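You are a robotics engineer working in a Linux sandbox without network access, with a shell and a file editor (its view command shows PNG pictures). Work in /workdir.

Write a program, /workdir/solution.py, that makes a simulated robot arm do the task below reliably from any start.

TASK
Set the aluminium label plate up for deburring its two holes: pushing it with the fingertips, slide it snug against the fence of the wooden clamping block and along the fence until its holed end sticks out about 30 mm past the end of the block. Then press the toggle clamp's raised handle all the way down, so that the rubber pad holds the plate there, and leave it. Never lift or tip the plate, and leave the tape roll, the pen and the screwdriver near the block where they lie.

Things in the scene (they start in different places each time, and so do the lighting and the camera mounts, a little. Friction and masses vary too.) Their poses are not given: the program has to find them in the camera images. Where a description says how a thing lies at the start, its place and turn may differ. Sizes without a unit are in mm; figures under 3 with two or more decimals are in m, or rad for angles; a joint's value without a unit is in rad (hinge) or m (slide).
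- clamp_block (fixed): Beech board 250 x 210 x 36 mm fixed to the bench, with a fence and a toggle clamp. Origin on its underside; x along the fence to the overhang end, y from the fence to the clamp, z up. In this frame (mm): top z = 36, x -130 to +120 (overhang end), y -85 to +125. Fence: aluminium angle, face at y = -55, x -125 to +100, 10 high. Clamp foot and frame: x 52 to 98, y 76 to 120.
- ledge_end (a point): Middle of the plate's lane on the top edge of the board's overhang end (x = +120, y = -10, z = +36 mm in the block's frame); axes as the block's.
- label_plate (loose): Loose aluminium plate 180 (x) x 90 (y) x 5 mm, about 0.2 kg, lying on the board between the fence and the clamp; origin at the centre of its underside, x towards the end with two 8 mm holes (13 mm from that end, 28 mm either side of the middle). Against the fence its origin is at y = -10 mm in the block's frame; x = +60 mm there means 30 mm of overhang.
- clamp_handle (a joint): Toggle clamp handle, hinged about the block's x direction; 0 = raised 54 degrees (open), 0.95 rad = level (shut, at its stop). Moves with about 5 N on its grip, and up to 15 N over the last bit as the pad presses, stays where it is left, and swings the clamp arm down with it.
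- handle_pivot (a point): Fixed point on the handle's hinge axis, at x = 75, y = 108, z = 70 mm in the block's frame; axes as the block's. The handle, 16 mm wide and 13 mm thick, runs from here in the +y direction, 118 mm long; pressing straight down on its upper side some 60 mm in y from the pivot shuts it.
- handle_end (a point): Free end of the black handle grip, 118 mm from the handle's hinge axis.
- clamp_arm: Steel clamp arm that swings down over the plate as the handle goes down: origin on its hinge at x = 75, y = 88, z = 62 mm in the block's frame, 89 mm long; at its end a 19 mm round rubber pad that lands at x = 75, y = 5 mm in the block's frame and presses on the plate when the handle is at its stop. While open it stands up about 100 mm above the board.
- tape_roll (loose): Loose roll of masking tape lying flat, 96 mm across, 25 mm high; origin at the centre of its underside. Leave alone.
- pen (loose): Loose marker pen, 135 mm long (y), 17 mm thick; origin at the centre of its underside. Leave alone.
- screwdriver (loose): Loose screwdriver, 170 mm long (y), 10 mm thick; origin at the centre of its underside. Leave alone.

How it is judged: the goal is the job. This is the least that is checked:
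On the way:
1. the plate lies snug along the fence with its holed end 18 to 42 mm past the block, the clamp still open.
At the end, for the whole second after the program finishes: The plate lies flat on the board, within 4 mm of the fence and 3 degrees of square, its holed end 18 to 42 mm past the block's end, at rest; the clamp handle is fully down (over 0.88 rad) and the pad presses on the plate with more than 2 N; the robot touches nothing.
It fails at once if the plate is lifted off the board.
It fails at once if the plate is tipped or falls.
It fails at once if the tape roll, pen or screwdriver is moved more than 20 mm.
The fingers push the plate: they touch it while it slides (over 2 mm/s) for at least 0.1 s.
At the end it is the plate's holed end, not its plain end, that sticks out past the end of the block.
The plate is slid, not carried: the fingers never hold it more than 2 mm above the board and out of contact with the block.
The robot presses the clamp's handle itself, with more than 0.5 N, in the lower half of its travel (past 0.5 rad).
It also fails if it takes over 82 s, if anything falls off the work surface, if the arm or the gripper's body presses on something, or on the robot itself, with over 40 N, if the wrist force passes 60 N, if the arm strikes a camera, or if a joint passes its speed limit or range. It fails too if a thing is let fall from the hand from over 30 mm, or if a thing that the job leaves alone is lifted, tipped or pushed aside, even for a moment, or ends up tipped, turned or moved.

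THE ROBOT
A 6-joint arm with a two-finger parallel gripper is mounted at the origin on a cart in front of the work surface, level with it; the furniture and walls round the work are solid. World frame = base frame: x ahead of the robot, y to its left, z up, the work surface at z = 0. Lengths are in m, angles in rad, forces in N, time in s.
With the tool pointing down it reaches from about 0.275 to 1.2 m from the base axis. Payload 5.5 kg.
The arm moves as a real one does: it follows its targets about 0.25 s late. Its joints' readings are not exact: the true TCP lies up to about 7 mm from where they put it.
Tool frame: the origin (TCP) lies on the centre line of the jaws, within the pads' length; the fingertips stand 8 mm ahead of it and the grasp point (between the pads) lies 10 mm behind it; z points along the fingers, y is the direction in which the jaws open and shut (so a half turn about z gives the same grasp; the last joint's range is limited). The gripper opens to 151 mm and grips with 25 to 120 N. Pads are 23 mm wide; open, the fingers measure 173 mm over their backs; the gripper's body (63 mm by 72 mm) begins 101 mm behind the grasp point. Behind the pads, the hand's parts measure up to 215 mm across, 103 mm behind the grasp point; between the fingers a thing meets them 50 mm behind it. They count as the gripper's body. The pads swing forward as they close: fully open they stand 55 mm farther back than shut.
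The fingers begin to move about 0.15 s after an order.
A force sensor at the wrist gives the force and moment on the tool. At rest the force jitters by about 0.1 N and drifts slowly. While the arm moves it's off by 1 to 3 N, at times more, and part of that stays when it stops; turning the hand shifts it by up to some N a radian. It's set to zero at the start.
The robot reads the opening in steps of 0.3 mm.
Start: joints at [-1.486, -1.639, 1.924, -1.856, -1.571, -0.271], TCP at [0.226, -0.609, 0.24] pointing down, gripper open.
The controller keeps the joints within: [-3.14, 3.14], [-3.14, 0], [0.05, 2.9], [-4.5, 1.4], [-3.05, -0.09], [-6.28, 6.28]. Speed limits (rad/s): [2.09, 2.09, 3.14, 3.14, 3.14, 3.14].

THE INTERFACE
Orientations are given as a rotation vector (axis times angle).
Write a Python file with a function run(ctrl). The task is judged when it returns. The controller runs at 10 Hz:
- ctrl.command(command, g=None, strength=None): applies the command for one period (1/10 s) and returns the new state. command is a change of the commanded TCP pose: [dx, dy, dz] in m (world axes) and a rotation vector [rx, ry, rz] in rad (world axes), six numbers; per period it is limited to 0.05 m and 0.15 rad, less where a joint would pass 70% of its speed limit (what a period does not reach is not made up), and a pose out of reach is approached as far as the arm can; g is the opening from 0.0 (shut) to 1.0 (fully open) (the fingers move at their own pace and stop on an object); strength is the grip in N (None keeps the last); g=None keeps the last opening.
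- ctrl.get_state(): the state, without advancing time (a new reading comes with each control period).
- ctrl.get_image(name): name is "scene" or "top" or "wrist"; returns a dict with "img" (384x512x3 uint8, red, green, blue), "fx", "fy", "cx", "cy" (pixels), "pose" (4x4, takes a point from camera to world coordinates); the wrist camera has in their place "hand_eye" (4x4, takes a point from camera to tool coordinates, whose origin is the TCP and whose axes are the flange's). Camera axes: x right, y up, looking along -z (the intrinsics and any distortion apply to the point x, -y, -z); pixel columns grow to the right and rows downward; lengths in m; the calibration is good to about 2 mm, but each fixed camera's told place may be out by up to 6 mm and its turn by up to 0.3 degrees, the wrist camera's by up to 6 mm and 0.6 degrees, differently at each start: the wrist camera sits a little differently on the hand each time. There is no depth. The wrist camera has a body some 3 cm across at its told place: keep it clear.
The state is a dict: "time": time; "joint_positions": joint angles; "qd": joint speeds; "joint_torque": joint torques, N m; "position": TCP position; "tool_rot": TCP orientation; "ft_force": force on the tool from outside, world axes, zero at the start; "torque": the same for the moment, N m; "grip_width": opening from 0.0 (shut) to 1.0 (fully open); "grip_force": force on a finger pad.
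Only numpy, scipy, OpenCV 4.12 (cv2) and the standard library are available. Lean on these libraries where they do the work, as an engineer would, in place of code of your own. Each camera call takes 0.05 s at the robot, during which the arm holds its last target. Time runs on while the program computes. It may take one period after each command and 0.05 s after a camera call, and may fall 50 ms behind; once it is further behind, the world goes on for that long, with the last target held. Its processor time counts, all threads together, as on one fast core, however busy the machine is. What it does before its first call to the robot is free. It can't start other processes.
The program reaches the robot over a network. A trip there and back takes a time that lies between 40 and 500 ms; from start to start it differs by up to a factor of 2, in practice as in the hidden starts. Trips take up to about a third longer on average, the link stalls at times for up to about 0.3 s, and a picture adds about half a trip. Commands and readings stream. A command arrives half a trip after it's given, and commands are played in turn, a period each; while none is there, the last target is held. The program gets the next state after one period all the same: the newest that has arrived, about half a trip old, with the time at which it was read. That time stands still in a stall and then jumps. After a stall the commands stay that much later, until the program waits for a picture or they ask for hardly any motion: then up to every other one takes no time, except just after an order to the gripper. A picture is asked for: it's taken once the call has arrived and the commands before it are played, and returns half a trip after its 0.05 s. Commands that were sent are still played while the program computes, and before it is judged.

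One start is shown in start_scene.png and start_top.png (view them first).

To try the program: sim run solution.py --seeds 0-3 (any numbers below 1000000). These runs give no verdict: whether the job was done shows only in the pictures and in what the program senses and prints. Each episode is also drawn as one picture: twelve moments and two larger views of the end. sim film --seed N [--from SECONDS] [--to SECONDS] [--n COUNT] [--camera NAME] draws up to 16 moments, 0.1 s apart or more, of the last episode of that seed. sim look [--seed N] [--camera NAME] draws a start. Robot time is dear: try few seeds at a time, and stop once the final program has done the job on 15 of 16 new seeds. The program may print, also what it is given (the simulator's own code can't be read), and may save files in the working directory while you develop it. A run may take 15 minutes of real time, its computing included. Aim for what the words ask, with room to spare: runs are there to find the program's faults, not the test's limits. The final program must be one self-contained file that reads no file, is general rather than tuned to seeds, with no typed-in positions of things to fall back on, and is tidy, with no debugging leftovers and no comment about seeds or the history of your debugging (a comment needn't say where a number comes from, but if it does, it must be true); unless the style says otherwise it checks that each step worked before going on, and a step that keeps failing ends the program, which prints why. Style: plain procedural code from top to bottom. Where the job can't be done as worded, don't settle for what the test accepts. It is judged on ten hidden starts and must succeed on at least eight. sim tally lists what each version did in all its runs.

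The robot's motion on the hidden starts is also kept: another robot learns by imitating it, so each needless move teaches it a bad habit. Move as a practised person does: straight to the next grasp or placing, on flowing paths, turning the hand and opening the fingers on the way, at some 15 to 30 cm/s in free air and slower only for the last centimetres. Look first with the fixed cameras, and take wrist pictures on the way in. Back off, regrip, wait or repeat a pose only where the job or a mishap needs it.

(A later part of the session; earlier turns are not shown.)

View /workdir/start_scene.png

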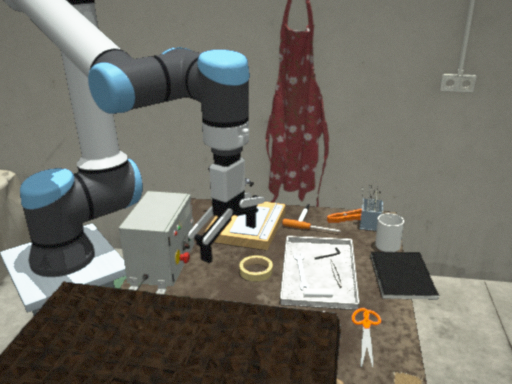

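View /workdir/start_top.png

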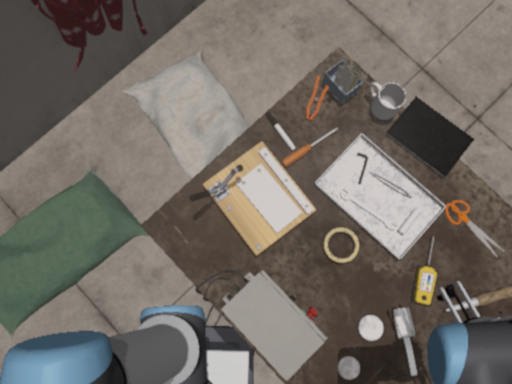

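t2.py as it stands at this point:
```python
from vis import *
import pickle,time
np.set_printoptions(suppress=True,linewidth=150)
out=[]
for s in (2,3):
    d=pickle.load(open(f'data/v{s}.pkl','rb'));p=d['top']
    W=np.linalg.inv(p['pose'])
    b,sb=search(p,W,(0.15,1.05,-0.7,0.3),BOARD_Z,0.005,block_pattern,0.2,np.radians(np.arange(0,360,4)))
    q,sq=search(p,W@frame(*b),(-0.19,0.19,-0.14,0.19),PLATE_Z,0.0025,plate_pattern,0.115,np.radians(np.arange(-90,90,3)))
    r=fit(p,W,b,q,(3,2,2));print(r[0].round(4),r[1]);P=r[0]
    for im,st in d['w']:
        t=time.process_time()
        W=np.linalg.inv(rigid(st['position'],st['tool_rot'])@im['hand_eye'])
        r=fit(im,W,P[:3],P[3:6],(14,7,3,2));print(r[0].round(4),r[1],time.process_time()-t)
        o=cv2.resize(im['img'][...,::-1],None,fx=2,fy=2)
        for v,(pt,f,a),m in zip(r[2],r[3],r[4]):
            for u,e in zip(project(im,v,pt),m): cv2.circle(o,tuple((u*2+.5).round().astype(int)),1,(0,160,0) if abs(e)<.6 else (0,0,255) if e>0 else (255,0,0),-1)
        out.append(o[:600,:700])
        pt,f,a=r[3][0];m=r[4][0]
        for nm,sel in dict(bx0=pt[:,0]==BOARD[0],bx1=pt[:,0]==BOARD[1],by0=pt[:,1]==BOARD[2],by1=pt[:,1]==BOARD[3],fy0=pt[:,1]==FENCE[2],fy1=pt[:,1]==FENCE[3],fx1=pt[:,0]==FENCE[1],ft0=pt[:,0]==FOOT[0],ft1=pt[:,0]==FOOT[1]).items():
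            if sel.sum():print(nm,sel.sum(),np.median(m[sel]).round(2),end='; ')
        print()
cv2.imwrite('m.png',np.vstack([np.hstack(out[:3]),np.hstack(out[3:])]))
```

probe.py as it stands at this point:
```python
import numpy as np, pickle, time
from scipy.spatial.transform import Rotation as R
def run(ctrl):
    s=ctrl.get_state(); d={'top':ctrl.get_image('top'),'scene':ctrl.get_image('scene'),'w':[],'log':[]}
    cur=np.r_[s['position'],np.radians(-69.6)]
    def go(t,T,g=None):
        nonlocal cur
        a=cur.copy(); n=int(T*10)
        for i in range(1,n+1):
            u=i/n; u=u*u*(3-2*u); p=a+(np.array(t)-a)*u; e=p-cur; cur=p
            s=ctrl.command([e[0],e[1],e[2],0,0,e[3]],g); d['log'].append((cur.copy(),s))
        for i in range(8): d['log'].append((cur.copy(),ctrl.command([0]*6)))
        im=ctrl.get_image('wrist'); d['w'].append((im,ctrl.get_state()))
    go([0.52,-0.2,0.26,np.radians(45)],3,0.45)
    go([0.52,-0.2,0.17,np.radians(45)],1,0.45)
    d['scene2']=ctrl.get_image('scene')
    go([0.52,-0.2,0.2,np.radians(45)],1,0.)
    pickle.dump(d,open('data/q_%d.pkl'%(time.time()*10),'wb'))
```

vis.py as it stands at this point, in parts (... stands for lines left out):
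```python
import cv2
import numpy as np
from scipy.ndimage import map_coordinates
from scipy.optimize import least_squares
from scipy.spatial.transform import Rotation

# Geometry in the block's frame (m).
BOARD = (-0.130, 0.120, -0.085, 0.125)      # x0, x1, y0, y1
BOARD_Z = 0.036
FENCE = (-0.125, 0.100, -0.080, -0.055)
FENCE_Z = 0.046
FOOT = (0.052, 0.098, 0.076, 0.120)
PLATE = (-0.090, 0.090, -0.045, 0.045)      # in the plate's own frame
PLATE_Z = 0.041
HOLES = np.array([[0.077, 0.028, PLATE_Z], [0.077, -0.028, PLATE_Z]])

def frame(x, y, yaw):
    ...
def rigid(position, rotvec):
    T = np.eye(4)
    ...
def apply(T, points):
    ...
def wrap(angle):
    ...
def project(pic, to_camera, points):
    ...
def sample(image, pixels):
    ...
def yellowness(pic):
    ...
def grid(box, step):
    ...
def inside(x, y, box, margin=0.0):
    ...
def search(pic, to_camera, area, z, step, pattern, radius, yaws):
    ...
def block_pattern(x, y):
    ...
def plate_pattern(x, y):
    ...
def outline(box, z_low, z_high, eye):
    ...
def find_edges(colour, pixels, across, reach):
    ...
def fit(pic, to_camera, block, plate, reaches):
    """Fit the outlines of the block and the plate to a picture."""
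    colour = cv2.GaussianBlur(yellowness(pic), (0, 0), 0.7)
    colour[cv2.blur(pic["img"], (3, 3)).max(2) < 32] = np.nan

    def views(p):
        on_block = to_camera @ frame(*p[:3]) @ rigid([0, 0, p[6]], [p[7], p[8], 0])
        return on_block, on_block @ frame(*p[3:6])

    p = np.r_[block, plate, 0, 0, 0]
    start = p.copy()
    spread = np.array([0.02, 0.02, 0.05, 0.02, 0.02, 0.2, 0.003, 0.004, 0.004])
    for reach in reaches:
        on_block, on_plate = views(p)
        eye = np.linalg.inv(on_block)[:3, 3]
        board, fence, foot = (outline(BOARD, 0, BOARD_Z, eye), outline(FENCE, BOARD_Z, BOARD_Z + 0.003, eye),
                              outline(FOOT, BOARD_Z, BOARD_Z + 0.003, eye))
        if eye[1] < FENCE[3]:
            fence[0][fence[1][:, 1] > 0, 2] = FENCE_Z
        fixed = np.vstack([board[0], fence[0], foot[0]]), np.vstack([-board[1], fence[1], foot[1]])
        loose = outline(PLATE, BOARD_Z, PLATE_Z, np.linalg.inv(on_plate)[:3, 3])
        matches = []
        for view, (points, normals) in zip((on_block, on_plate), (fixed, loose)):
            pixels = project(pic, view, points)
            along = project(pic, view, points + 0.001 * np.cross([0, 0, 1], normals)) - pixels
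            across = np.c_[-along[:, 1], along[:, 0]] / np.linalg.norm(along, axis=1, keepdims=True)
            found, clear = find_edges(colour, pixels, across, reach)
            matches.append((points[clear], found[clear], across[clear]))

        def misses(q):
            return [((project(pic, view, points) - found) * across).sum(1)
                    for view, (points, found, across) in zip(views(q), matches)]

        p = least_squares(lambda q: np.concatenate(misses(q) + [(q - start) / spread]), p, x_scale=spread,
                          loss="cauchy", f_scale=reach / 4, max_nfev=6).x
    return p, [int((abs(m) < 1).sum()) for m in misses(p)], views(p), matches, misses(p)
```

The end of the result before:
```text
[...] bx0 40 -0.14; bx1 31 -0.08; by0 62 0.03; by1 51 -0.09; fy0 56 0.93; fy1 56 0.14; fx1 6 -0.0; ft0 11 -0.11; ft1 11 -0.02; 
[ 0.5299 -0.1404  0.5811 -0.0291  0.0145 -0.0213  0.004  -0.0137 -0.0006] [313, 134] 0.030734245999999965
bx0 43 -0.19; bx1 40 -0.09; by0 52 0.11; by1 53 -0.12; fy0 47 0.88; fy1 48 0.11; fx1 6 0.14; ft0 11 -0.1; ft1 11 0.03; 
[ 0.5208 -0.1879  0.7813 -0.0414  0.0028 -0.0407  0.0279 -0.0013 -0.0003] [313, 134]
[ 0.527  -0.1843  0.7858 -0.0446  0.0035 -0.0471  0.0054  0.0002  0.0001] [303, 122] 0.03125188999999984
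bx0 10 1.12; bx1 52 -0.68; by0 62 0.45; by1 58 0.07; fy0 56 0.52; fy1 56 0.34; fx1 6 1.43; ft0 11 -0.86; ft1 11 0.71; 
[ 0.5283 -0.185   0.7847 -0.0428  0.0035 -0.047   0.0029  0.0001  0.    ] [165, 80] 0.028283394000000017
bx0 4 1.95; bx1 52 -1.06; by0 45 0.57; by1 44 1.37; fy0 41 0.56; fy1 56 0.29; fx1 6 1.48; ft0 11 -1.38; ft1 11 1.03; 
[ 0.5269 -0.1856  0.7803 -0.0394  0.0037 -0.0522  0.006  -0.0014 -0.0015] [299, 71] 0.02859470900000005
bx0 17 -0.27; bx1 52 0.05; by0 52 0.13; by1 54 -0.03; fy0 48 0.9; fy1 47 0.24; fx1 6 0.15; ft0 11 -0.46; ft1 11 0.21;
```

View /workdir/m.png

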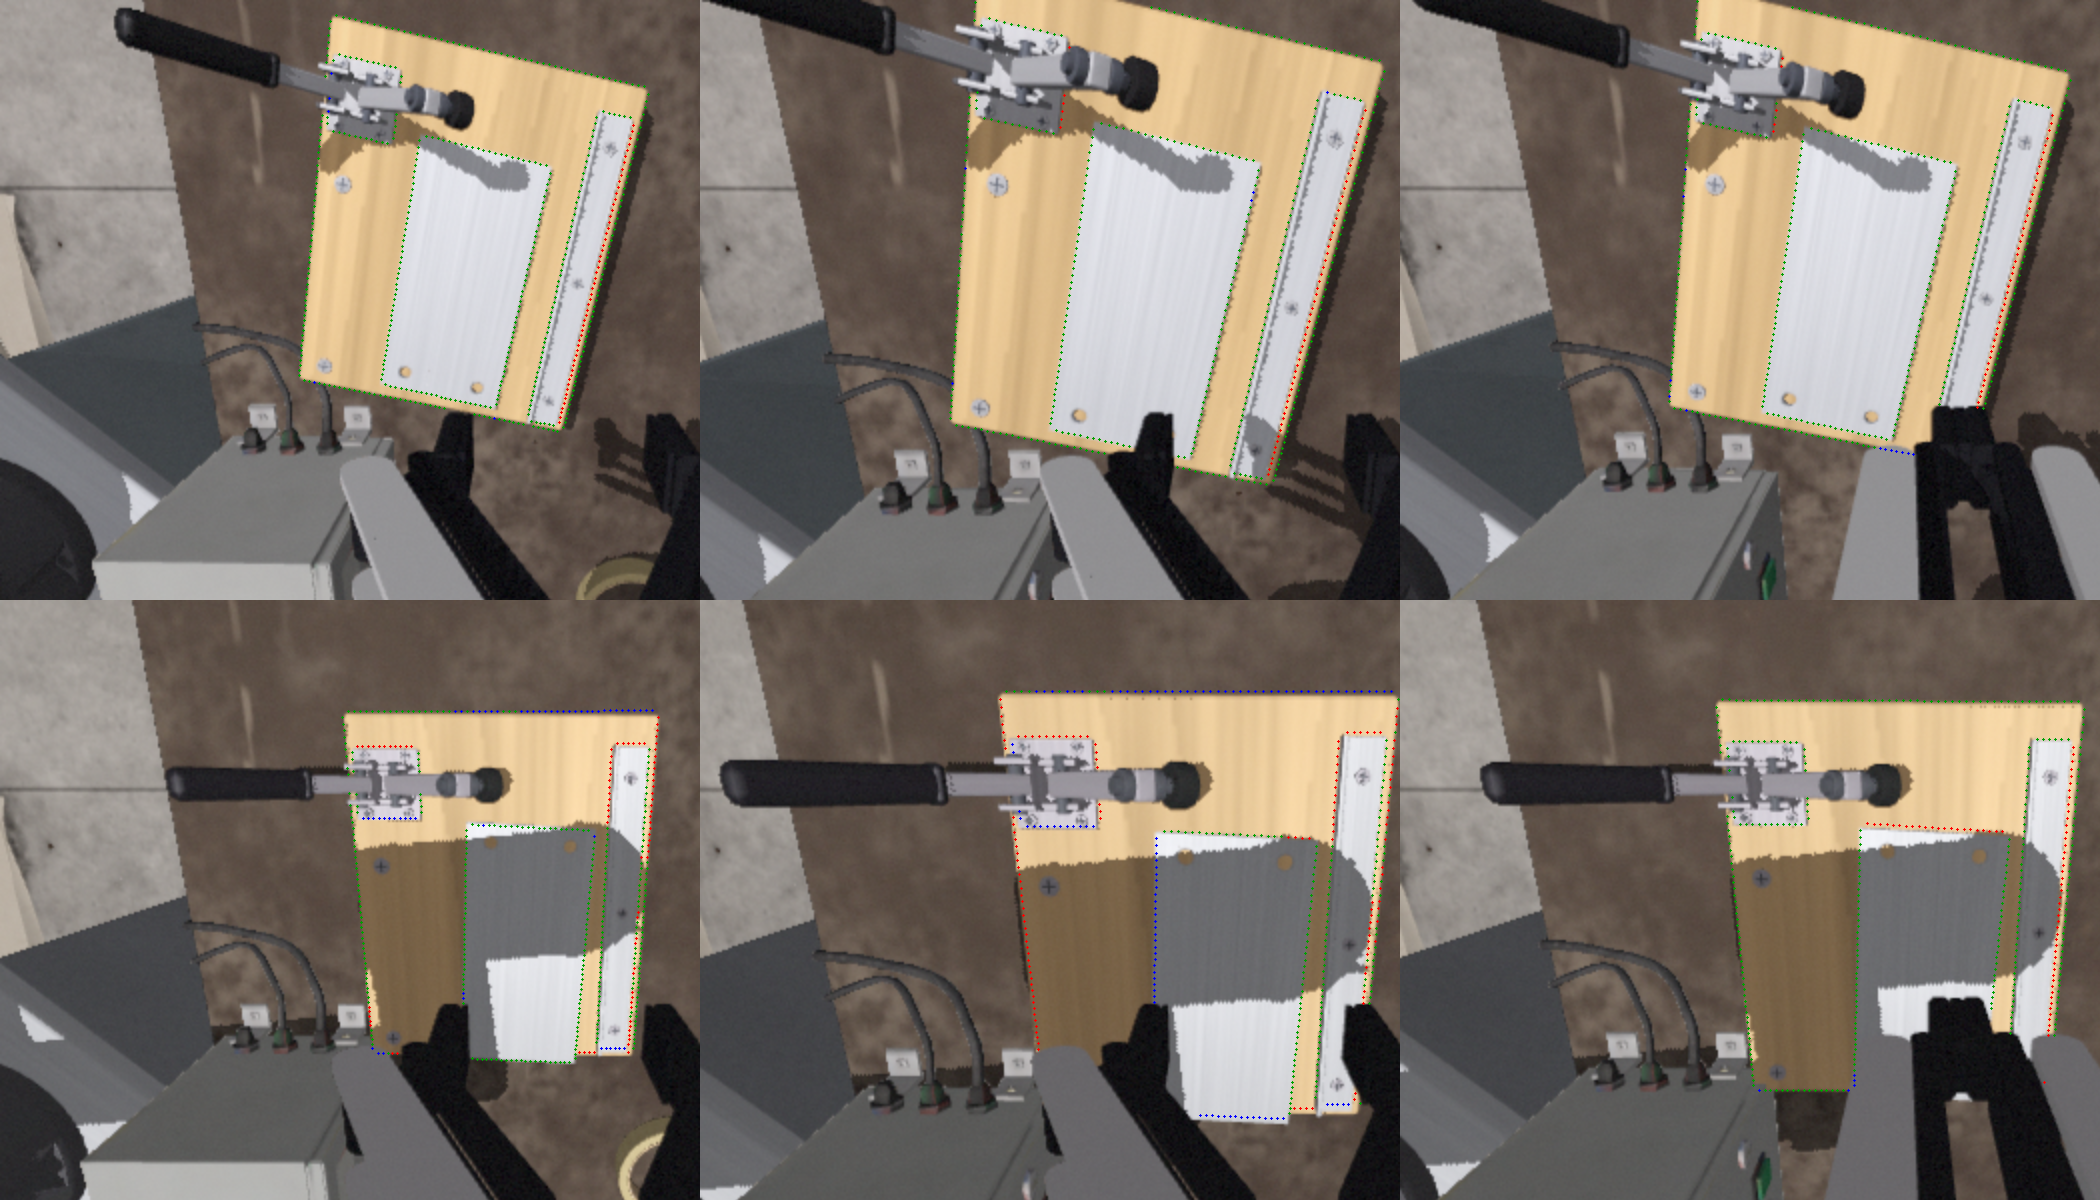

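```bash
cd /workdir; python3 - <<'E'
s=open('vis.py').read()
a=s.index('        p = least_squares(');b=s.index('    return p, [int')
s=s[:a]+'''        for _ in range(3):
            weight = 1 / np.hypot(1, np.concatenate(misses(p)) / (reach / 3))
            p = least_squares(lambda q: np.r_[weight * np.concatenate(misses(q)), 2 * (q - start) / spread], p,
                              x_scale=spread, method="lm", max_nfev=20).x
'''+s[b:]
s=s.replace('-0.080, -0.055','-0.079, -0.055')
open('vis.py','w').write(s)
E
python3 t2.py
cat > probe_body.py <<'E'
import pickle,time
np.set_printoptions(suppress=True,linewidth=150,precision=4)
def run(ctrl):
    s=ctrl.get_state(); p=ctrl.get_image('top'); d={'top':p,'w':[],'log':[]}
    W=np.linalg.inv(p['pose'])
    b,sb=search(p,W,(0.15,1.05,-0.7,0.3),BOARD_Z,0.005,block_pattern,0.2,np.radians(np.arange(0,360,4)))
    q,sq=search(p,W@frame(*b),(-0.19,0.19,-0.14,0.19),PLATE_Z,0.0025,plate_pattern,0.115,np.radians(np.arange(-90,90,3)))
    P=fit(p,W,b,q,(3,2,2))[0];print(P)
    cur=np.r_[s['position'],np.radians(-69.6)]
    def step(p,g=None):
        nonlocal cur
        e=p-cur;cur=p.copy();s=ctrl.command([e[0],e[1],e[2],0,0,e[3]],g); d['log'].append((cur.copy(),s));return s
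    def go(t,T,g=None):
        a=cur.copy(); n=int(T*10)
        for i in range(1,n+1):
            u=i/n; u=u*u*(3-2*u); step(a+(np.array(t)-a)*u,g)
    def look():
        nonlocal P
        for i in range(6): step(cur)
        im=ctrl.get_image('wrist');st=ctrl.get_state(); d['w'].append((im,st))
        r=fit(im,np.linalg.inv(rigid(st['position'],st['tool_rot'])@im['hand_eye']),P[:3],P[3:6],(14,7,3,2));P=r[0];print(round(st['time'],1),P,r[1])
    def on(x,y,z,a): 
        T=frame(*P[:3])@frame(*P[3:6]);return np.r_[apply(T,[x,y,z]),P[2]+P[5]+a]
    go(on(-.03,0,.24,0),3,0.35);go(on(-.03,0,.075,0),1.5);look()
    go(on(-.03,0,.055,0),1);look()
    f0=np.mean([step(cur)['ft_force'] for i in range(3)],0)
    for i in range(100):
        s=step(cur-[0,0,.0004,0])
        if s['ft_force'][2]-f0[2]>4:break
    look()
    B=frame(*P[:3]);p0=P[3:6].copy()
    dv=np.array([0,.025,0]);go(cur+np.r_[B[:3,:3]@dv,0],1.5);P[3:5]+=dv[:2];print('expect',P[3:6]);look()
    go(cur+[0,0,0,.3],1.5);P[5]+=.15;look()
    go(cur+[0,0,.03,0],.6);look()
    pickle.dump(d,open('data/last.pkl','wb'))
E
cat vis.py probe_body.py > probe.py; sim run probe.py --seeds 2
cat > pl.py <<'E'
import pickle,sys,numpy as np
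np.set_printoptions(suppress=True,linewidth=170)
d=pickle.load(open(sys.argv[1],'rb'))
for c,s in d['log']:
    if s['time']>float(sys.argv[2]):print(round(s['time'],2),(c*[1e3,1e3,1e3,57.3]).round(2),(s['position']*1e3).round(2),s['ft_force'].round(1),s['torque'].round(2),round(s['grip_width'],3))
E
python3 pl.py data/last.pkl 7
```

```text
[ 0.5333 -0.1315  0.5825 -0.0294  0.0144 -0.0148  0.0057 -0.0001 -0.0001] [270, 134]
[ 0.5299 -0.1403  0.581  -0.0292  0.0147 -0.0216  0.0041 -0.0009 -0.0003] [372, 134] 0.04806058499999999
bx0 46 -0.18; bx1 52 0.04; by0 62 0.21; by1 55 -0.11; fy0 56 0.14; fy1 56 -0.07; fx1 6 0.06; ft0 11 -0.15; ft1 11 0.2; 
[ 0.5297 -0.1402  0.5806 -0.0291  0.0148 -0.0205  0.0033 -0.0017 -0.0001] [337, 127] 0.05096209000000007
bx0 40 -0.22; bx1 31 0.02; by0 62 0.05; by1 51 -0.22; fy0 56 0.13; fy1 56 -0.01; fx1 6 -0.12; ft0 11 -0.15; ft1 11 0.11; 
[ 0.5299 -0.1402  0.5819 -0.0293  0.0149 -0.0225  0.0034 -0.0006 -0.0001] [314, 134] 0.04957120699999984
bx0 43 -0.19; bx1 40 -0.04; by0 51 0.13; by1 52 -0.12; fy0 46 0.11; fy1 48 -0.05; fx1 6 0.06; ft0 11 -0.13; ft1 11 0.1; 
[ 0.5256 -0.1879  0.7855 -0.0425  0.0038 -0.0441  0.0048  0.0003 -0.0001] [266, 122]
[ 0.5262 -0.1853  0.7808 -0.0418  0.0035 -0.047   0.0075 -0.0002  0.0011] [340, 122] 0.049155008000000056
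bx0 12 0.19; bx1 52 0.14; by0 62 0.11; by1 56 -0.05; fy0 56 0.19; fy1 56 0.21; fx1 6 0.18; ft0 11 -0.18; ft1 11 0.16; 
[ 0.5268 -0.1857  0.7814 -0.0416  0.0035 -0.0468  0.007  -0.0003  0.0012] [289, 107] 0.04917697700000012
bx0 8 0.08; bx1 52 0.03; by0 45 -0.08; by1 43 -0.15; fy0 41 0.18; fy1 56 0.21; fx1 6 0.15; ft0 11 -0.07; ft1 11 0.05; 
[ 0.5267 -0.1856  0.781  -0.0414  0.0037 -0.0522  0.0069  0.0002 -0.0002] [305, 93] 0.050375897999999975
bx0 15 0.01; bx1 52 0.08; by0 51 0.08; by1 55 -0.03; fy0 47 0.14; fy1 46 0.2; fx1 6 0.14; ft0 11 -0.26; ft1 11 0.05; 
seed 2: ran (17.95 s, 0.58 s of it while the program computed)
  peaks (forces smoothed over 0.04 s; joint_speed as a share of its limit): {'wrist_N': 23.44, 'joint_speed': 0.22}
  printed:
    [ 0.5333 -0.1315  0.5825 -0.0294  0.0144 -0.0148  0.0057 -0.0001 -0.0001]
    5.6 [ 0.5285 -0.1396  0.5816 -0.029   0.0149 -0.0222  0.0034  0.0002 -0.0003] [231, 95]
    7.4 [ 0.5286 -0.1397  0.5807 -0.029   0.015  -0.0233  0.0033 -0.     -0.0003] [208, 90]
    10.5 [ 0.5284 -0.1396  0.5807 -0.0287  0.014  -0.0148  0.0031 -0.0002 -0.0003] [190, 86]
    expect [-0.0287  0.039  -0.0148]
    12.8 [ 0.5282 -0.1395  0.5792 -0.0274  0.0363 -0.0581  0.0036  0.0015 -0.0011] [215, 97]
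    15.1 [ 0.5295 -0.14    0.5803 -0.0191  0.0363 -0.0674  0.0043  0.0007 -0.0025] [203, 110]
    16.5 [ 0.5294 -0.1403  0.5803 -0.0185  0.0369 -0.0807  0.0048  0.001  -0.0003] [232, 116]
seed 2 drawn, picture: /workdir/pics/film_4_2.png
1 run
7.09 [ 470.69 -159.02   55.     32.06] [ 470.74 -158.92   55.32] [-0.  -0.   0.1] [ 0.01 -0.01  0.  ] 0.35
7.19 [ 470.69 -159.02   55.     32.06] [ 470.71 -158.97   55.16] [0.1 0.  0.3] [-0.   -0.02  0.01] 0.35
7.29 [ 470.69 -159.02   55.     32.06] [ 470.7  -159.01   55.09] [-0.3  0.   0.4] [ 0.   -0.01 -0.  ] 0.35
7.61 [ 470.69 -159.02   55.     32.06] [ 470.69 -159.03   55.03] [-0.1  0.3  0.4] [ 0.01 -0.02  0.  ] 0.35
7.71 [ 470.69 -159.02   55.     32.06] [ 470.67 -159.03   55.01] [-0.3  0.2  0.2] [ 0.01 -0.02  0.  ] 0.35
7.81 [ 470.69 -159.02   55.     32.06] [ 470.68 -159.02   55.02] [-0.2  0.1  0.2] [ 0.01 -0.02 -0.  ] 0.35
7.9 [ 470.69 -159.02   54.6    32.06] [ 470.68 -159.04   55.02] [-0.4  0.2  0.1] [ 0.01 -0.02 -0.  ] 0.35
8.01 [ 470.69 -159.02   54.2    32.06] [ 470.69 -159.05   54.98] [-0.2  0.2  0.4] [ 0.01 -0.01 -0.01] 0.35
8.1 [ 470.69 -159.02   53.8    32.06] [ 470.69 -159.05   54.8 ] [-0.   0.1  0.7] [ 0.01 -0.01  0.01] 0.35
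8.21 [ 470.69 -159.02   53.4    32.06] [ 470.66 -159.03   54.47] [-0.3  0.1  0.2] [ 0.   -0.02  0.  ] 0.35
8.31 [ 470.69 -159.02   53.     32.06] [ 470.68 -159.03   54.15] [-0.3  0.3  0. ] [ 0.01 -0.02  0.  ] 0.35
8.41 [ 470.69 -159.02   52.6    32.06] [ 470.67 -159.03   53.76] [0.  0.1 0.3] [ 0.   -0.01 -0.01] 0.35
8.51 [ 470.69 -159.02   52.2    32.06] [ 470.67 -159.03   53.4 ] [-0.  -0.1  0. ] [ 0.   -0.01  0.  ] 0.35
8.61 [ 470.69 -159.02   51.8    32.06] [ 470.67 -159.04   53.02] [ 0.  -0.2 -0.2] [ 0.   -0.02  0.  ] 0.35
8.71 [ 470.69 -159.02   51.4    32.06] [ 470.67 -159.02   52.62] [ 0.  -0.2 -0.2] [ 0.01 -0.02 -0.01] 0.35
8.81 [ 470.69 -159.02   51.     32.06] [ 470.68 -159.03   52.23] [ 0.2 -0.5  0.1] [ 0.02 -0.01  0.  ] 0.35
8.91 [ 470.69 -159.02   50.6    32.06] [ 470.67 -159.01   51.81] [ 0.1 -0.1  0.1] [ 0.01 -0.01 -0.  ] 0.35
9.01 [ 470.69 -159.02   50.2    32.06] [ 470.68 -159.03   51.43] [-0.1 -0.   0.1] [ 0.01 -0.02  0.  ] 0.35
9.11 [ 470.69 -159.02   49.8    32.06] [ 470.68 -159.04   51.05] [ 0.  -0.1  0. ] [ 0.   -0.01  0.01] 0.35
9.21 [ 470.69 -159.02   49.4    32.06] [ 470.67 -159.03   50.62] [ 0.2 -0.3 -0.2] [ 0.01 -0.01 -0.  ] 0.35
9.31 [ 470.69 -159.02   49.     32.06] [ 470.67 -159.03   50.24] [ 0.2 -0.2 -0. ] [ 0.01 -0.01 -0.  ] 0.35
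9.41 [ 470.69 -159.02   48.6    32.06] [ 470.68 -159.02   49.83] [-0.1 -0.   0.1] [ 0.01 -0.02 -0.  ] 0.35
9.51 [ 470.69 -159.02   48.2    32.06] [ 470.68 -159.03   49.43] [-0.1 -0.5  0. ] [ 0.   -0.01 -0.01] 0.35
9.61 [ 470.69 -159.02   47.8    32.06] [ 470.68 -159.04   49.03] [-0.2 -0.3  0.2] [ 0.01 -0.02 -0.  ] 0.35
9.62 [ 470.69 -159.02   47.4    32.06] [ 470.69 -159.03   49.  ] [-0.2 -0.3  0. ] [ 0.   -0.02 -0.  ] 0.35
9.81 [ 470.69 -159.02   47.     32.06] [ 470.99 -159.29   48.64] [-2.   1.4  9.1] [ 0.41  0.57 -0.  ] 0.35
9.91 [ 470.69 -159.02   47.     32.06] [ 471.15 -159.44   48.56] [-2.6  1.7 12.5] [ 0.51  0.75 -0.01] 0.35
10.01 [ 470.69 -159.02   47.     32.06] [ 471.35 -159.59   48.49] [-3.4  2.6 16.7] [ 0.64  0.95 -0.01] 0.35
10.1 [ 470.69 -159.02   47.     32.06] [ 471.58 -159.77   48.45] [-3.6  2.9 19.4] [0.73 1.09 0.01] 0.35
10.21 [ 470.69 -159.02   47.     32.06] [ 471.72 -159.87   48.4 ] [-4.   3.1 21.3] [0.78 1.18 0.01] 0.35
10.31 [ 470.69 -159.02   47.     32.06] [ 471.78 -159.92   48.39] [-4.   3.2 22.1] [0.8  1.21 0.01] 0.35
10.41 [ 470.69 -159.02   47.     32.06] [ 471.83 -159.97   48.39] [-4.1  3.3 22.5] [0.81 1.23 0.03] 0.35
10.68 [ 470.51 -158.76   47.     32.06] [ 471.85 -159.96   48.36] [-4.1  3.2 22.6] [0.81 1.22 0.04] 0.35
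10.79 [ 470.02 -158.01   47.     32.06] [ 471.84 -159.95   48.38] [-3.7  2.8 22.1] [0.67 1.05 0.03] 0.35
10.88 [ 469.26 -156.85   47.     32.06] [ 471.79 -159.82   48.37] [-2.2  1.3 19.7] [0.18 0.44 0.03] 0.35
10.99 [ 468.28 -155.36   47.     32.06] [ 471.65 -159.58   48.43] [ 1.6 -2.7 13.2] [-1.21 -0.79  0.06] 0.35
11.09 [ 467.13 -153.6    47.     32.06] [ 471.12 -158.93   48.42] [ 1.3 -3.4 13.5] [-1.56 -0.8   0.  ] 0.35
11.19 [ 465.86 -151.66   47.     32.06] [ 470.4  -157.83   48.42] [ 1.5 -3.3 13.8] [-1.52 -0.82 -0.05] 0.35
11.28 [ 464.51 -149.61   47.     32.06] [ 469.56 -156.53   48.41] [ 1.1 -2.6 14.1] [-1.45 -0.84 -0.06] 0.35
11.39 [ 463.14 -147.53   47.     32.06] [ 468.38 -154.7    48.4 ] [ 1.2 -3.4 13.6] [-1.39 -0.85 -0.08] 0.35
11.49 [ 461.8  -145.48   47.     32.06] [ 467.15 -152.82   48.38] [ 1.4 -3.2 13.3] [-1.36 -0.85 -0.08] 0.35
11.59 [ 460.53 -143.54   47.     32.06] [ 465.86 -150.86   48.38] [ 1.8 -2.5 12.9] [-1.35 -0.84 -0.07] 0.35
11.69 [ 459.38 -141.79   47.     32.06] [ 464.56 -148.86   48.39] [ 1.5 -2.9 13.1] [-1.34 -0.83 -0.08] 0.35
11.79 [ 458.4  -140.29   47.     32.06] [ 463.26 -146.9    48.38] [ 1.9 -2.8 14. ] [-1.35 -0.83 -0.07] 0.35
11.89 [ 457.64 -139.14   47.     32.06] [ 462.05 -145.05   48.38] [ 1.7 -3.  13.6] [-1.33 -0.82 -0.07] 0.35
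11.99 [ 457.15 -138.39   47.     32.06] [ 460.93 -143.35   48.37] [ 1.6 -2.7 14. ] [-1.33 -0.84 -0.07] 0.35
12.09 [ 456.97 -138.12   47.     32.06] [ 460.02 -141.92   48.37] [ 1.7 -2.6 13.3] [-1.33 -0.83 -0.07] 0.35
12.19 [ 456.97 -138.12   47.     32.06] [ 459.28 -140.9    48.36] [ 1.8 -4.  12.5] [-1.81 -0.79 -0.1 ] 0.35
12.29 [ 456.97 -138.12   47.     32.06] [ 458.79 -140.23   48.36] [ 1.7 -4.1 12.4] [-1.83 -0.77 -0.09] 0.35
12.39 [ 456.97 -138.12   47.     32.06] [ 458.52 -139.85   48.35] [ 1.8 -4.  12.5] [-1.82 -0.79 -0.1 ] 0.35
12.49 [ 456.97 -138.12   47.     32.06] [ 458.41 -139.62   48.37] [ 1.8 -4.4 12.4] [-1.85 -0.76 -0.1 ] 0.35
12.59 [ 456.97 -138.12   47.     32.06] [ 458.34 -139.54   48.36] [ 1.6 -4.3 12.4] [-1.85 -0.75 -0.1 ] 0.35
12.69 [ 456.97 -138.12   47.     32.06] [ 458.32 -139.5    48.38] [ 1.7 -4.3 12.5] [-1.85 -0.76 -0.1 ] 0.35
12.98 [ 456.97 -138.12   47.     32.27] [ 458.31 -139.46   48.38] [ 1.6 -4.3 12.2] [-1.88 -0.77 -0.1 ] 0.35
13.08 [ 456.97 -138.12   47.     32.89] [ 458.29 -139.46   48.36] [ 1.6 -4.4 12.4] [-1.91 -0.72 -0.11] 0.35
13.18 [ 456.97 -138.12   47.     33.84] [ 458.22 -139.48   48.34] [ 0.5 -4.9 13. ] [-2.04 -0.34 -0.15] 0.35
13.28 [ 456.97 -138.12   47.     35.07] [ 458.15 -139.53   48.34] [-1.4 -4.2 14.9] [-2.05  0.38 -0.21] 0.35
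13.38 [ 456.97 -138.12   47.     36.51] [ 458.1  -139.54   48.35] [-2.2 -4.3 15.8] [-1.88  0.67 -0.23] 0.35
13.48 [ 456.97 -138.12   47.     38.11] [ 458.09 -139.5    48.36] [-2.7 -4.1 16.2] [-1.87  0.75 -0.24] 0.35
13.58 [ 456.97 -138.12   47.     39.79] [ 458.08 -139.5    48.35] [-2.9 -4.3 15.7] [-1.86  0.74 -0.22] 0.35
13.68 [ 456.97 -138.12   47.     41.51] [ 458.09 -139.51   48.36] [-1.8 -3.9 15.9] [-1.86  0.7  -0.22] 0.35
13.78 [ 456.97 -138.12   47.     43.19] [ 458.08 -139.5    48.33] [-2.1 -4.2 15.7] [-1.87  0.67 -0.22] 0.35
13.88 [ 456.97 -138.12   47.     44.79] [ 458.09 -139.53   48.34] [-2.4 -3.8 15.8] [-1.89  0.64 -0.23] 0.35
13.98 [ 456.97 -138.12   47.     46.23] [ 458.11 -139.52   48.36] [-2.1 -3.7 15.6] [-1.9   0.6  -0.23] 0.35
14.07 [ 456.97 -138.12   47.     47.46] [ 458.11 -139.52   48.36] [-1.8 -4.1 15.7] [-1.91  0.55 -0.23] 0.35
14.18 [ 456.97 -138.12   47.     48.41] [ 458.12 -139.51   48.37] [-1.7 -4.  15.9] [-1.9   0.53 -0.23] 0.35
14.28 [ 456.97 -138.12   47.     49.03] [ 458.12 -139.52   48.37] [-2.1 -4.  15.1] [-1.93  0.5  -0.23] 0.35
14.38 [ 456.97 -138.12   47.     49.25] [ 458.12 -139.53   48.35] [-1.8 -4.2 15.1] [-1.92  0.46 -0.23] 0.35
14.48 [ 456.97 -138.12   47.     49.25] [ 458.13 -139.52   48.37] [-2.2 -4.4 15.5] [-1.94  0.47 -0.23] 0.35
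14.58 [ 456.97 -138.12   47.     49.25] [ 458.11 -139.52   48.36] [-2.2 -3.8 15.4] [-1.93  0.44 -0.22] 0.35
14.68 [ 456.97 -138.12   47.     49.25] [ 458.14 -139.53   48.37] [-1.7 -4.1 15.4] [-1.95  0.43 -0.22] 0.35
14.78 [ 456.97 -138.12   47.     49.25] [ 458.1  -139.52   48.34] [-1.9 -4.1 15.4] [-1.94  0.44 -0.22] 0.35
14.88 [ 456.97 -138.12   47.     49.25] [ 458.12 -139.52   48.36] [-1.9 -4.1 15.1] [-1.94  0.44 -0.22] 0.35
14.98 [ 456.97 -138.12   47.     49.25] [ 458.13 -139.52   48.37] [-2.1 -4.2 15.3] [-1.98  0.46 -0.23] 0.35
15.31 [ 456.97 -138.12   49.22   49.25] [ 458.12 -139.55   48.37] [-2.  -4.2 15.3] [-2.02  0.51 -0.24] 0.35
15.4 [ 456.97 -138.12   54.78   49.25] [ 458.05 -139.37   48.46] [ 0.7 -3.2  9.5] [-1.45 -0.42 -0.12] 0.35
15.51 [ 456.97 -138.12   62.     49.25] [ 457.19 -138.37   49.02] [-0.7  0.8 -0.2] [ 0.04  0.03 -0.  ] 0.35
15.61 [ 456.97 -138.12   69.22   49.25] [ 456.9  -138.09   52.  ] [-0.3 -0.1  0.1] [ 0.   -0.01 -0.  ] 0.35
15.7 [ 456.97 -138.12   74.78   49.25] [ 456.93 -138.13   56.56] [0.1 0.1 0.4] [ 0.01 -0.   -0.01] 0.35
15.81 [ 456.97 -138.12   77.     49.25] [ 457.02 -138.19   62.98] [-0.3  0.9  0.4] [ 0.01 -0.01 -0.  ] 0.35
15.91 [ 456.97 -138.12   77.     49.25] [ 457.09 -138.24   68.55] [0.3 1.  0.3] [ 0.01 -0.02  0.  ] 0.35
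16.0 [ 456.97 -138.12   77.     49.25] [ 457.09 -138.22   72.28] [-0.3 -0.5  0.6] [-0.   -0.02  0.  ] 0.35
16.11 [ 456.97 -138.12   77.     49.25] [ 457.08 -138.21   74.82] [-0.8  0.1  0.3] [ 0.01 -0.02 -0.  ] 0.35
16.21 [ 456.97 -138.12   77.     49.25] [ 457.03 -138.17   75.98] [ 0.2 -0.   0. ] [ 0.01 -0.02 -0.  ] 0.35
16.31 [ 456.97 -138.12   77.     49.25] [ 457.01 -138.18   76.54] [ 0.2 -0.   0.2] [ 0.02 -0.01  0.01] 0.35
16.41 [ 456.97 -138.12   77.     49.25] [ 456.98 -138.13   76.78] [ 0.2 -0.1 -0.1] [ 0.01 -0.01  0.01] 0.35
```

```bash
cd /workdir; cp data/last.pkl data/c2.pkl; cat > t3.py <<'E'
from vis import *
import pickle
out=[]
L=[pickle.load(open('data/c2.pkl','rb'))['w'][0],pickle.load(open('data/v2.pkl','rb'))['w'][2],pickle.load(open('data/v3.pkl','rb'))['w'][1],pickle.load(open('data/v3.pkl','rb'))['w'][2]]
for im,st in L:
    o=cv2.resize((255*(im['img'][180:260,200:360,::-1]/255.)**.5).astype(np.uint8),None,fx=6,fy=6,interpolation=0)
    h=st['grip_width']*.0755;z=.008-(.08-np.sqrt(.08**2-h*h))
    for sg in (1,-1):
        P=project(im,np.linalg.inv(im['hand_eye']),[[.0115,sg*h,z-.02],[.0115,sg*h,z],[.0115,sg*(h+.011),z],[.0115,sg*(h+.011),z-.02]])
        cv2.polylines(o,[((P-[200,180]+.5)*6).astype(np.int32)],False,(0,0,255))
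    out.append(o);print(im['img'][210:214,280:284].reshape(-1,3).mean(0))
cv2.imwrite('m.png',np.vstack([np.hstack(out[:2]),np.hstack(out[2:])]))
E
python3 t3.py; for s in $(seq 24 71); do sim look --seed $s --camera top; done | tail -1; sim film --seed 2 --from 10 --to 15 --n 4
```

View /workdir/m.png

View /workdir/pics/film_4_2.png

```text
[201.8125 202.875  209.3125]
[18.75  18.625 22.   ]
[218.8125 219.6875 224.125 ]
[18.125  15.9375 19.3125]
picture: /workdir/pics/look_74.png
picture: /workdir/pics/part_0_2.png
```

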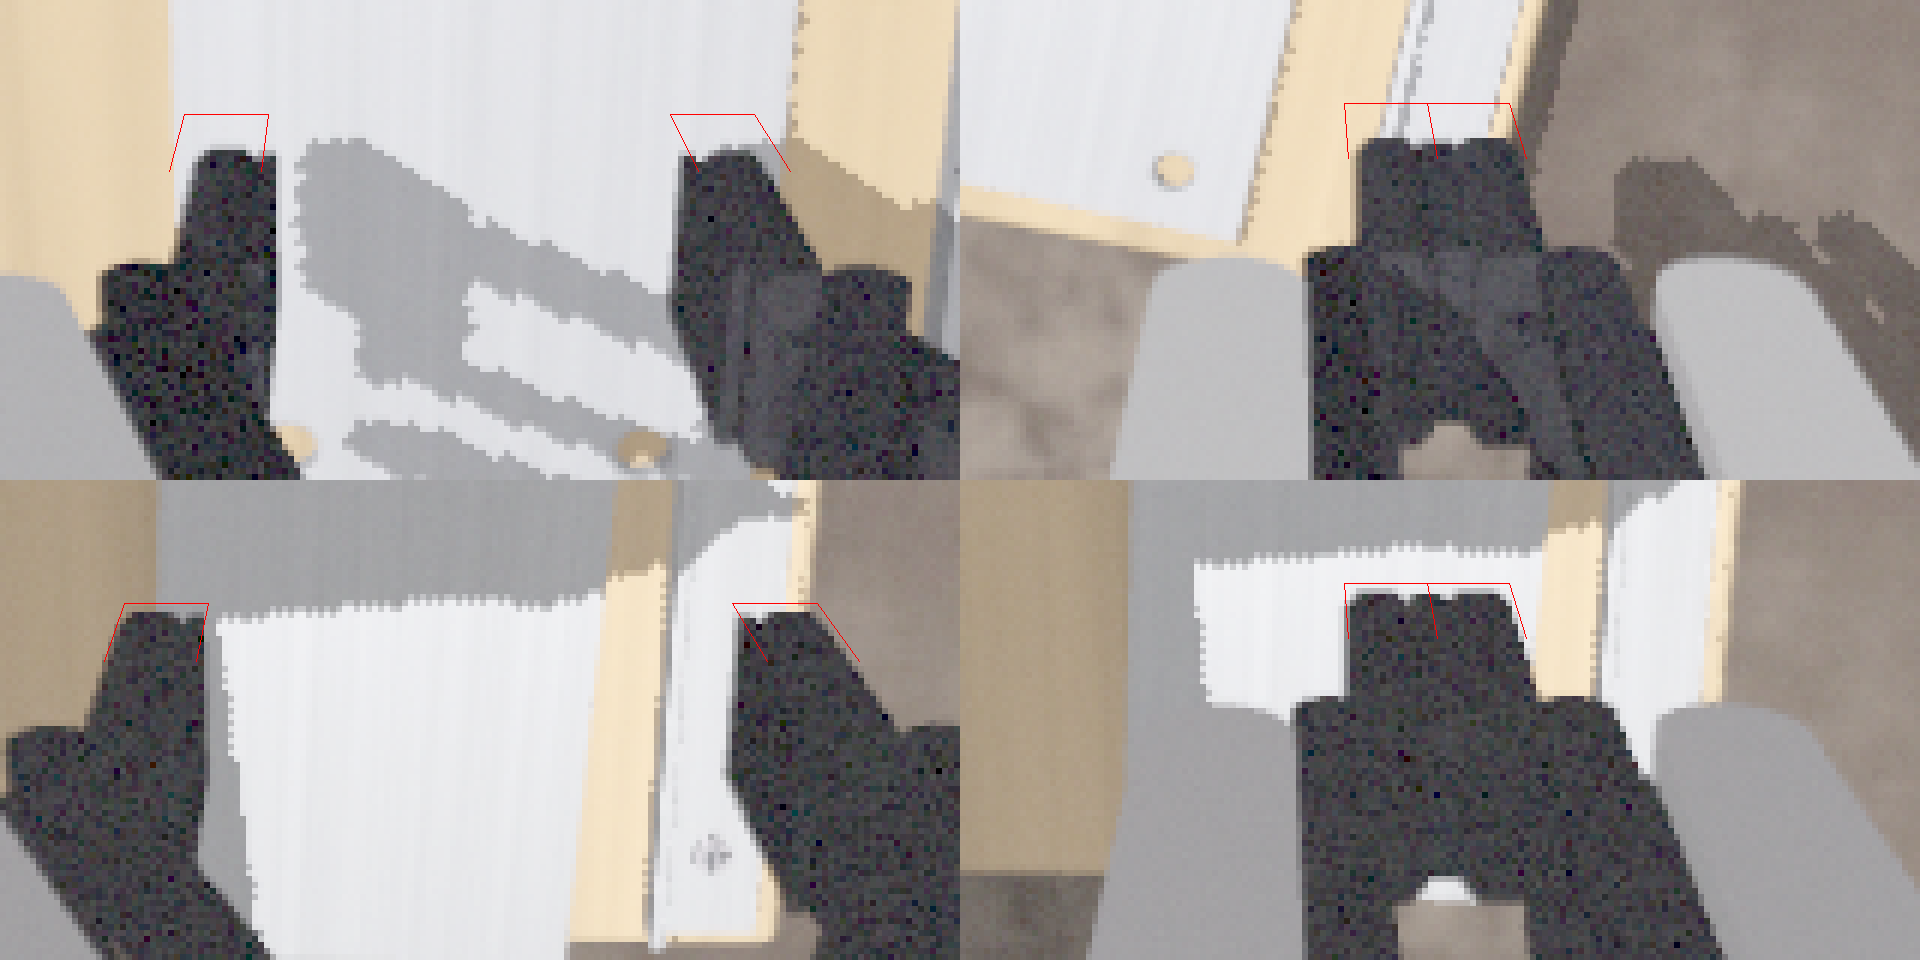

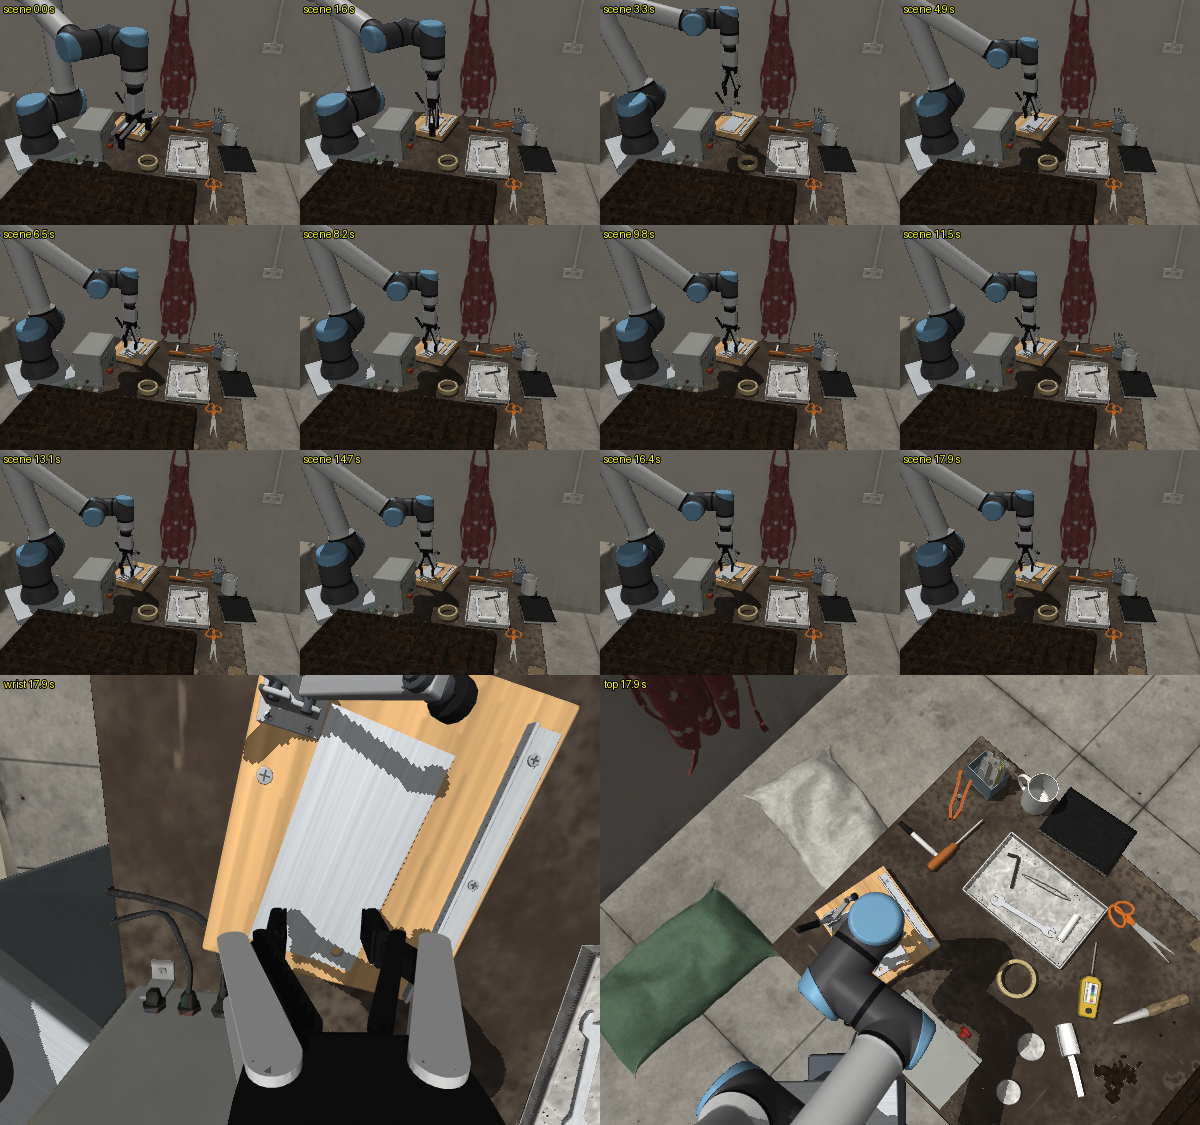

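```bash
cd /workdir; cat > t4.py <<'E'
from vis import *
import pickle,time
np.set_printoptions(suppress=True,linewidth=150,precision=3)
d=pickle.load(open('data/v2.pkl','rb'))
def holes(pic,view):
    c=yellowness(pic)
    a=np.arange(8)*np.pi/4; ring=np.c_[np.cos(a),np.sin(a),0*a]
    return np.array([[sample(c,project(pic,view,h*[s,s,1]+.0015*ring)).mean()-np.median(sample(c,project(pic,view,h*[s,s,1]+.008*ring))) for h in HOLES] for s in (1,-1)])
out=[]
for sd,i in enumerate(list(range(1,7))+list(range(9,75))):
    p=dict(d['top']);p['img']=cv2.imread(f'pics/look_{i}.png')[...,::-1]
    W=np.linalg.inv(p['pose'])
    b,sb=search(p,W,(0.15,1.05,-0.7,0.3),BOARD_Z,0.005,block_pattern,0.2,np.radians(np.arange(0,360,4)))
    q,sq=search(p,W@frame(*b),(-0.19,0.19,-0.14,0.19),PLATE_Z,0.0025,plate_pattern,0.115,np.radians(np.arange(-90,90,3)))
    r=fit(p,W,b,q,(3,2,2));h=holes(p,r[2][1]);P=r[0]
    gap=P[4]-.045*np.cos(P[5])+.055
    print(sd,P[:2],round(np.degrees(P[2])),(P[3:5]*1e3).round(),round(np.degrees(P[5]),1),'gap',round(gap*1e3),r[1],h.ravel(),'REV' if h[1].sum()>h[0].sum() else '')
E
python3 t4.py
```

```text
0 [ 0.546 -0.21 ] 31 [-17.  10.] 1.4 gap 20 [208, 111] [0.031 0.051 0.001 0.001] 
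1 [ 0.591 -0.176] 53 [-38.   5.] -0.9 gap 15 [191, 112] [0.078 0.084 0.001 0.   ] 
2 [ 0.533 -0.131] 33 [-29.  14.] -0.9 gap 24 [273, 134] [-0.     0.     0.102  0.106] REV
3 [ 0.529 -0.187] 44 [-43.   4.] -2.7 gap 14 [215, 112] [ 0.091  0.102 -0.    -0.   ] 
4 [ 0.534 -0.154] 36 [-7. 24.] -4.7 gap 34 [202, 111] [-0.001  0.     0.087  0.091] REV
5 [ 0.56  -0.138] 39 [-44.   3.] -3.4 gap 13 [273, 134] [ 0.09   0.096 -0.    -0.   ] 
6 [ 0.578 -0.211] 35 [-6.  5.] -1.3 gap 15 [328, 125] [0.087 0.077 0.001 0.001] 
7 [ 0.574 -0.11 ] 36 [-40.  10.] 2.7 gap 20 [169, 111] [0.049 0.046 0.    0.   ] 
8 [ 0.511 -0.1  ] 54 [-10.   3.] -1.0 gap 13 [211, 134] [0.083 0.099 0.    0.   ] 
9 [ 0.592 -0.172] 43 [-16.   9.] 3.5 gap 19 [304, 134] [ 0.101  0.076  0.001 -0.   ] 
10 [ 0.558 -0.146] 40 [ 4. 25.] -10.1 gap 36 [330, 124] [-0.    -0.     0.088  0.086] REV
11 [ 0.497 -0.117] 30 [-43.  10.] -3.4 gap 21 [208, 119] [ 0.086  0.094 -0.001  0.   ] 
12 [ 0.571 -0.14 ] 51 [-19.   8.] -2.3 gap 18 [327, 134] [0.072 0.075 0.001 0.001] 
13 [ 0.533 -0.137] 37 [-43.  11.] -4.0 gap 21 [207, 100] [ 0.078  0.069 -0.001 -0.001] 
14 [ 0.483 -0.061] 50 [-20.   6.] 1.3 gap 16 [197, 112] [0.099 0.097 0.001 0.   ] 
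15 [ 0.528 -0.121] 28 [-24.   1.] -1.0 gap 11 [193, 127] [0.078 0.069 0.    0.   ] 
16 [ 0.585 -0.174] 37 [-20.  -1.] 2.3 gap 9 [335, 132] [ 0.085  0.087 -0.001  0.   ] 
17 [ 0.623 -0.185] 40 [-38.   5.] 0.4 gap 15 [202, 67] [0.083 0.072 0.001 0.   ] 
18 [ 0.574 -0.197] 29 [-7.  5.] 0.9 gap 15 [326, 132] [ 0.099  0.089  0.001 -0.001] 
19 [ 0.553 -0.14 ] 32 [-32.   6.] 0.5 gap 16 [328, 134] [ 0.08   0.074  0.001 -0.   ] 
20 [ 0.517 -0.074] 45 [-25.   2.] -2.3 gap 12 [235, 128] [ 0.084  0.073  0.001 -0.002] 
21 [ 0.571 -0.158] 32 [-20.   9.] -2.9 gap 19 [329, 134] [0.083 0.079 0.    0.   ] 
22 [ 0.503 -0.1  ] 43 [-26.   9.] 2.6 gap 19 [270, 134] [ 0.079  0.077 -0.     0.   ] 
23 [ 0.587 -0.17 ] 36 [-19.   8.] -2.1 gap 18 [301, 134] [0.061 0.062 0.001 0.001] 
24 [ 0.488 -0.108] 42 [-24.   6.] -3.3 gap 16 [182, 133] [ 0.091  0.087 -0.001 -0.001] 
25 [ 0.534 -0.186] 43 [-47.   1.] 1.9 gap 11 [290, 115] [ 0.062  0.074 -0.001  0.001] 
26 [ 0.529 -0.198] 44 [-13.   4.] -2.4 gap 14 [325, 131] [ 0.089  0.085  0.    -0.001] 
27 [ 0.547 -0.124] 39 [-2. 23.] -14.9 gap 35 [321, 124] [0.001 0.    0.108 0.11 ] REV
28 [ 0.562 -0.165] 36 [-44.   3.] 2.7 gap 13 [209, 112] [ 0.073  0.067 -0.001  0.   ] 
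29 [ 0.524 -0.228] 35 [-18.  31.] -17.4 gap 44 [285, 132] [ 0.001 -0.     0.091  0.096] REV
30 [ 0.52  -0.263] 43 [-14.   8.] -3.0 gap 18 [324, 124] [ 0.103  0.09  -0.001 -0.001] 
31 [ 0.537 -0.118] 57 [-9. 20.] -0.2 gap 30 [303, 125] [0.088 0.1   0.001 0.   ] 
32 [ 0.469 -0.091] 41 [14. 13.] -1.4 gap 23 [277, 131] [0.01  0.    0.083 0.095] REV
33 [ 0.53  -0.132] 30 [-21.   2.] 0.4 gap 12 [262, 134] [ 0.071  0.076 -0.    -0.001] 
34 [ 0.569 -0.159] 47 [-27.   8.] 3.1 gap 18 [189, 134] [0.086 0.091 0.001 0.001] 
35 [ 0.531 -0.212] 54 [-42.  -0.] 2.2 gap 10 [273, 108] [ 0.074  0.088  0.    -0.001] 
36 [ 0.504 -0.164] 37 [-24.  19.] 7.7 gap 29 [259, 133] [0.    0.001 0.1   0.103] REV
37 [ 0.58  -0.159] 47 [-33.   4.] -3.2 gap 14 [241, 134] [ 0.092  0.089  0.    -0.001] 
38 [ 0.47  -0.272] 39 [-12.  -0.] -0.1 gap 10 [236, 112] [ 0.101  0.07   0.    -0.   ] 
39 [ 0.543 -0.178] 44 [-15.   5.] -0.8 gap 15 [291, 134] [ 0.085  0.082 -0.     0.   ] 
40 [ 0.559 -0.193] 24 [-20.  10.] -1.5 gap 20 [221, 125] [ 0.049  0.082 -0.    -0.001] 
41 [ 0.471 -0.047] 49 [ 4. 23.] -3.5 gap 33 [264, 107] [0.001 0.001 0.081 0.096] REV
42 [ 0.464 -0.268] 42 [-42.  10.] 2.3 gap 20 [273, 112] [ 0.099  0.097 -0.001  0.   ] 
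43 [ 0.524 -0.244] 51 [-23.   2.] -1.9 gap 12 [201, 134] [ 0.106  0.101  0.    -0.   ] 
44 [ 0.541 -0.132] 51 [-41.   9.] -1.6 gap 19 [210, 132] [ 0.11   0.102 -0.002  0.001] 
45 [ 0.502 -0.238] 50 [-26.   7.] 0.7 gap 17 [223, 134] [ 0.084  0.083 -0.    -0.   ] 
46 [ 0.499 -0.301] 46 [-22.  22.] 2.0 gap 32 [180, 127] [-0.001  0.002  0.104  0.105] REV
47 [ 0.583 -0.216] 29 [-10.   4.] 2.3 gap 14 [203, 120] [0.06  0.07  0.001 0.   ] 
48 [ 0.515 -0.212] 49 [-11.  19.] -8.8 gap 29 [325, 124] [0.    0.    0.1   0.094] REV
49 [ 0.518 -0.12 ] 42 [-20.  -0.] 3.3 gap 10 [284, 128] [ 0.074  0.083 -0.    -0.001] 
50 [ 0.545 -0.183] 52 [-37.   5.] 0.6 gap 15 [270, 134] [ 0.079  0.078  0.001 -0.001] 
51 [ 0.58  -0.201] 40 [-17.   2.] 1.4 gap 12 [226, 112] [0.09  0.083 0.001 0.001] 
52 [ 0.52  -0.225] 56 [-24.   3.] 0.1 gap 13 [199, 134] [ 0.07   0.087  0.    -0.001] 
53 [ 0.524 -0.154] 43 [-41.   7.] 1.2 gap 17 [217, 81] [ 0.064  0.069 -0.     0.001] 
54 [ 0.517 -0.137] 47 [-7.  9.] -3.7 gap 19 [346, 126] [0.068 0.078 0.    0.001] 
55 [ 0.523 -0.185] 52 [-23.   2.] 1.6 gap 12 [221, 112] [ 0.097  0.091 -0.001 -0.   ] 
56 [ 0.576 -0.134] 52 [-23.   1.] -1.0 gap 11 [275, 134] [0.068 0.084 0.001 0.   ] 
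57 [ 0.557 -0.173] 34 [-29.   1.] 1.6 gap 11 [278, 134] [ 0.074  0.068 -0.    -0.   ] 
58 [ 0.574 -0.18 ] 34 [16. 13.] 0.1 gap 23 [325, 131] [ 0.     0.094  0.001 -0.001] 
59 [ 0.525 -0.226] 46 [-38.   1.] 3.0 gap 11 [320, 129] [0.085 0.077 0.001 0.   ] 
60 [ 0.537 -0.088] 47 [-15.   6.] 3.7 gap 16 [221, 100] [ 0.052  0.044 -0.    -0.001] 
61 [ 0.578 -0.155] 46 [-31.  11.] 3.5 gap 21 [207, 112] [ 0.081  0.068 -0.    -0.   ] 
62 [ 0.568 -0.159] 34 [-18.  10.] 3.0 gap 20 [230, 132] [0.072 0.071 0.001 0.   ] 
63 [ 0.485 -0.06 ] 41 [-37.   0.] -1.4 gap 10 [308, 134] [ 0.092  0.094 -0.001  0.001] 
64 [ 0.566 -0.182] 32 [-10.  -0.] 1.1 gap 10 [227, 134] [ 0.091  0.086 -0.001 -0.   ] 
65 [ 0.478 -0.076] 39 [-9.  6.] -3.2 gap 16 [243, 111] [ 0.074  0.069 -0.001 -0.001] 
66 [ 0.497 -0.092] 45 [-26.   8.] -0.5 gap 18 [307, 134] [ 0.088  0.082 -0.    -0.   ] 
67 [ 0.535 -0.242] 29 [-21.   3.] -1.0 gap 13 [318, 134] [ 0.105  0.107  0.001 -0.001] 
68 [ 0.524 -0.103] 43 [-7.  6.] 0.4 gap 16 [327, 127] [ 0.067  0.054 -0.     0.   ] 
69 [ 0.552 -0.142] 46 [-26.   7.] -0.5 gap 18 [325, 134] [ 0.087  0.083  0.    -0.001] 
70 [ 0.517 -0.209] 55 [-39.   6.] 1.4 gap 16 [259, 131] [ 0.074  0.075 -0.     0.001] 
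71 [ 0.538 -0.126] 41 [-37.  -0.] -1.9 gap 10 [305, 133] [ 0.083  0.072  0.    -0.   ]
```

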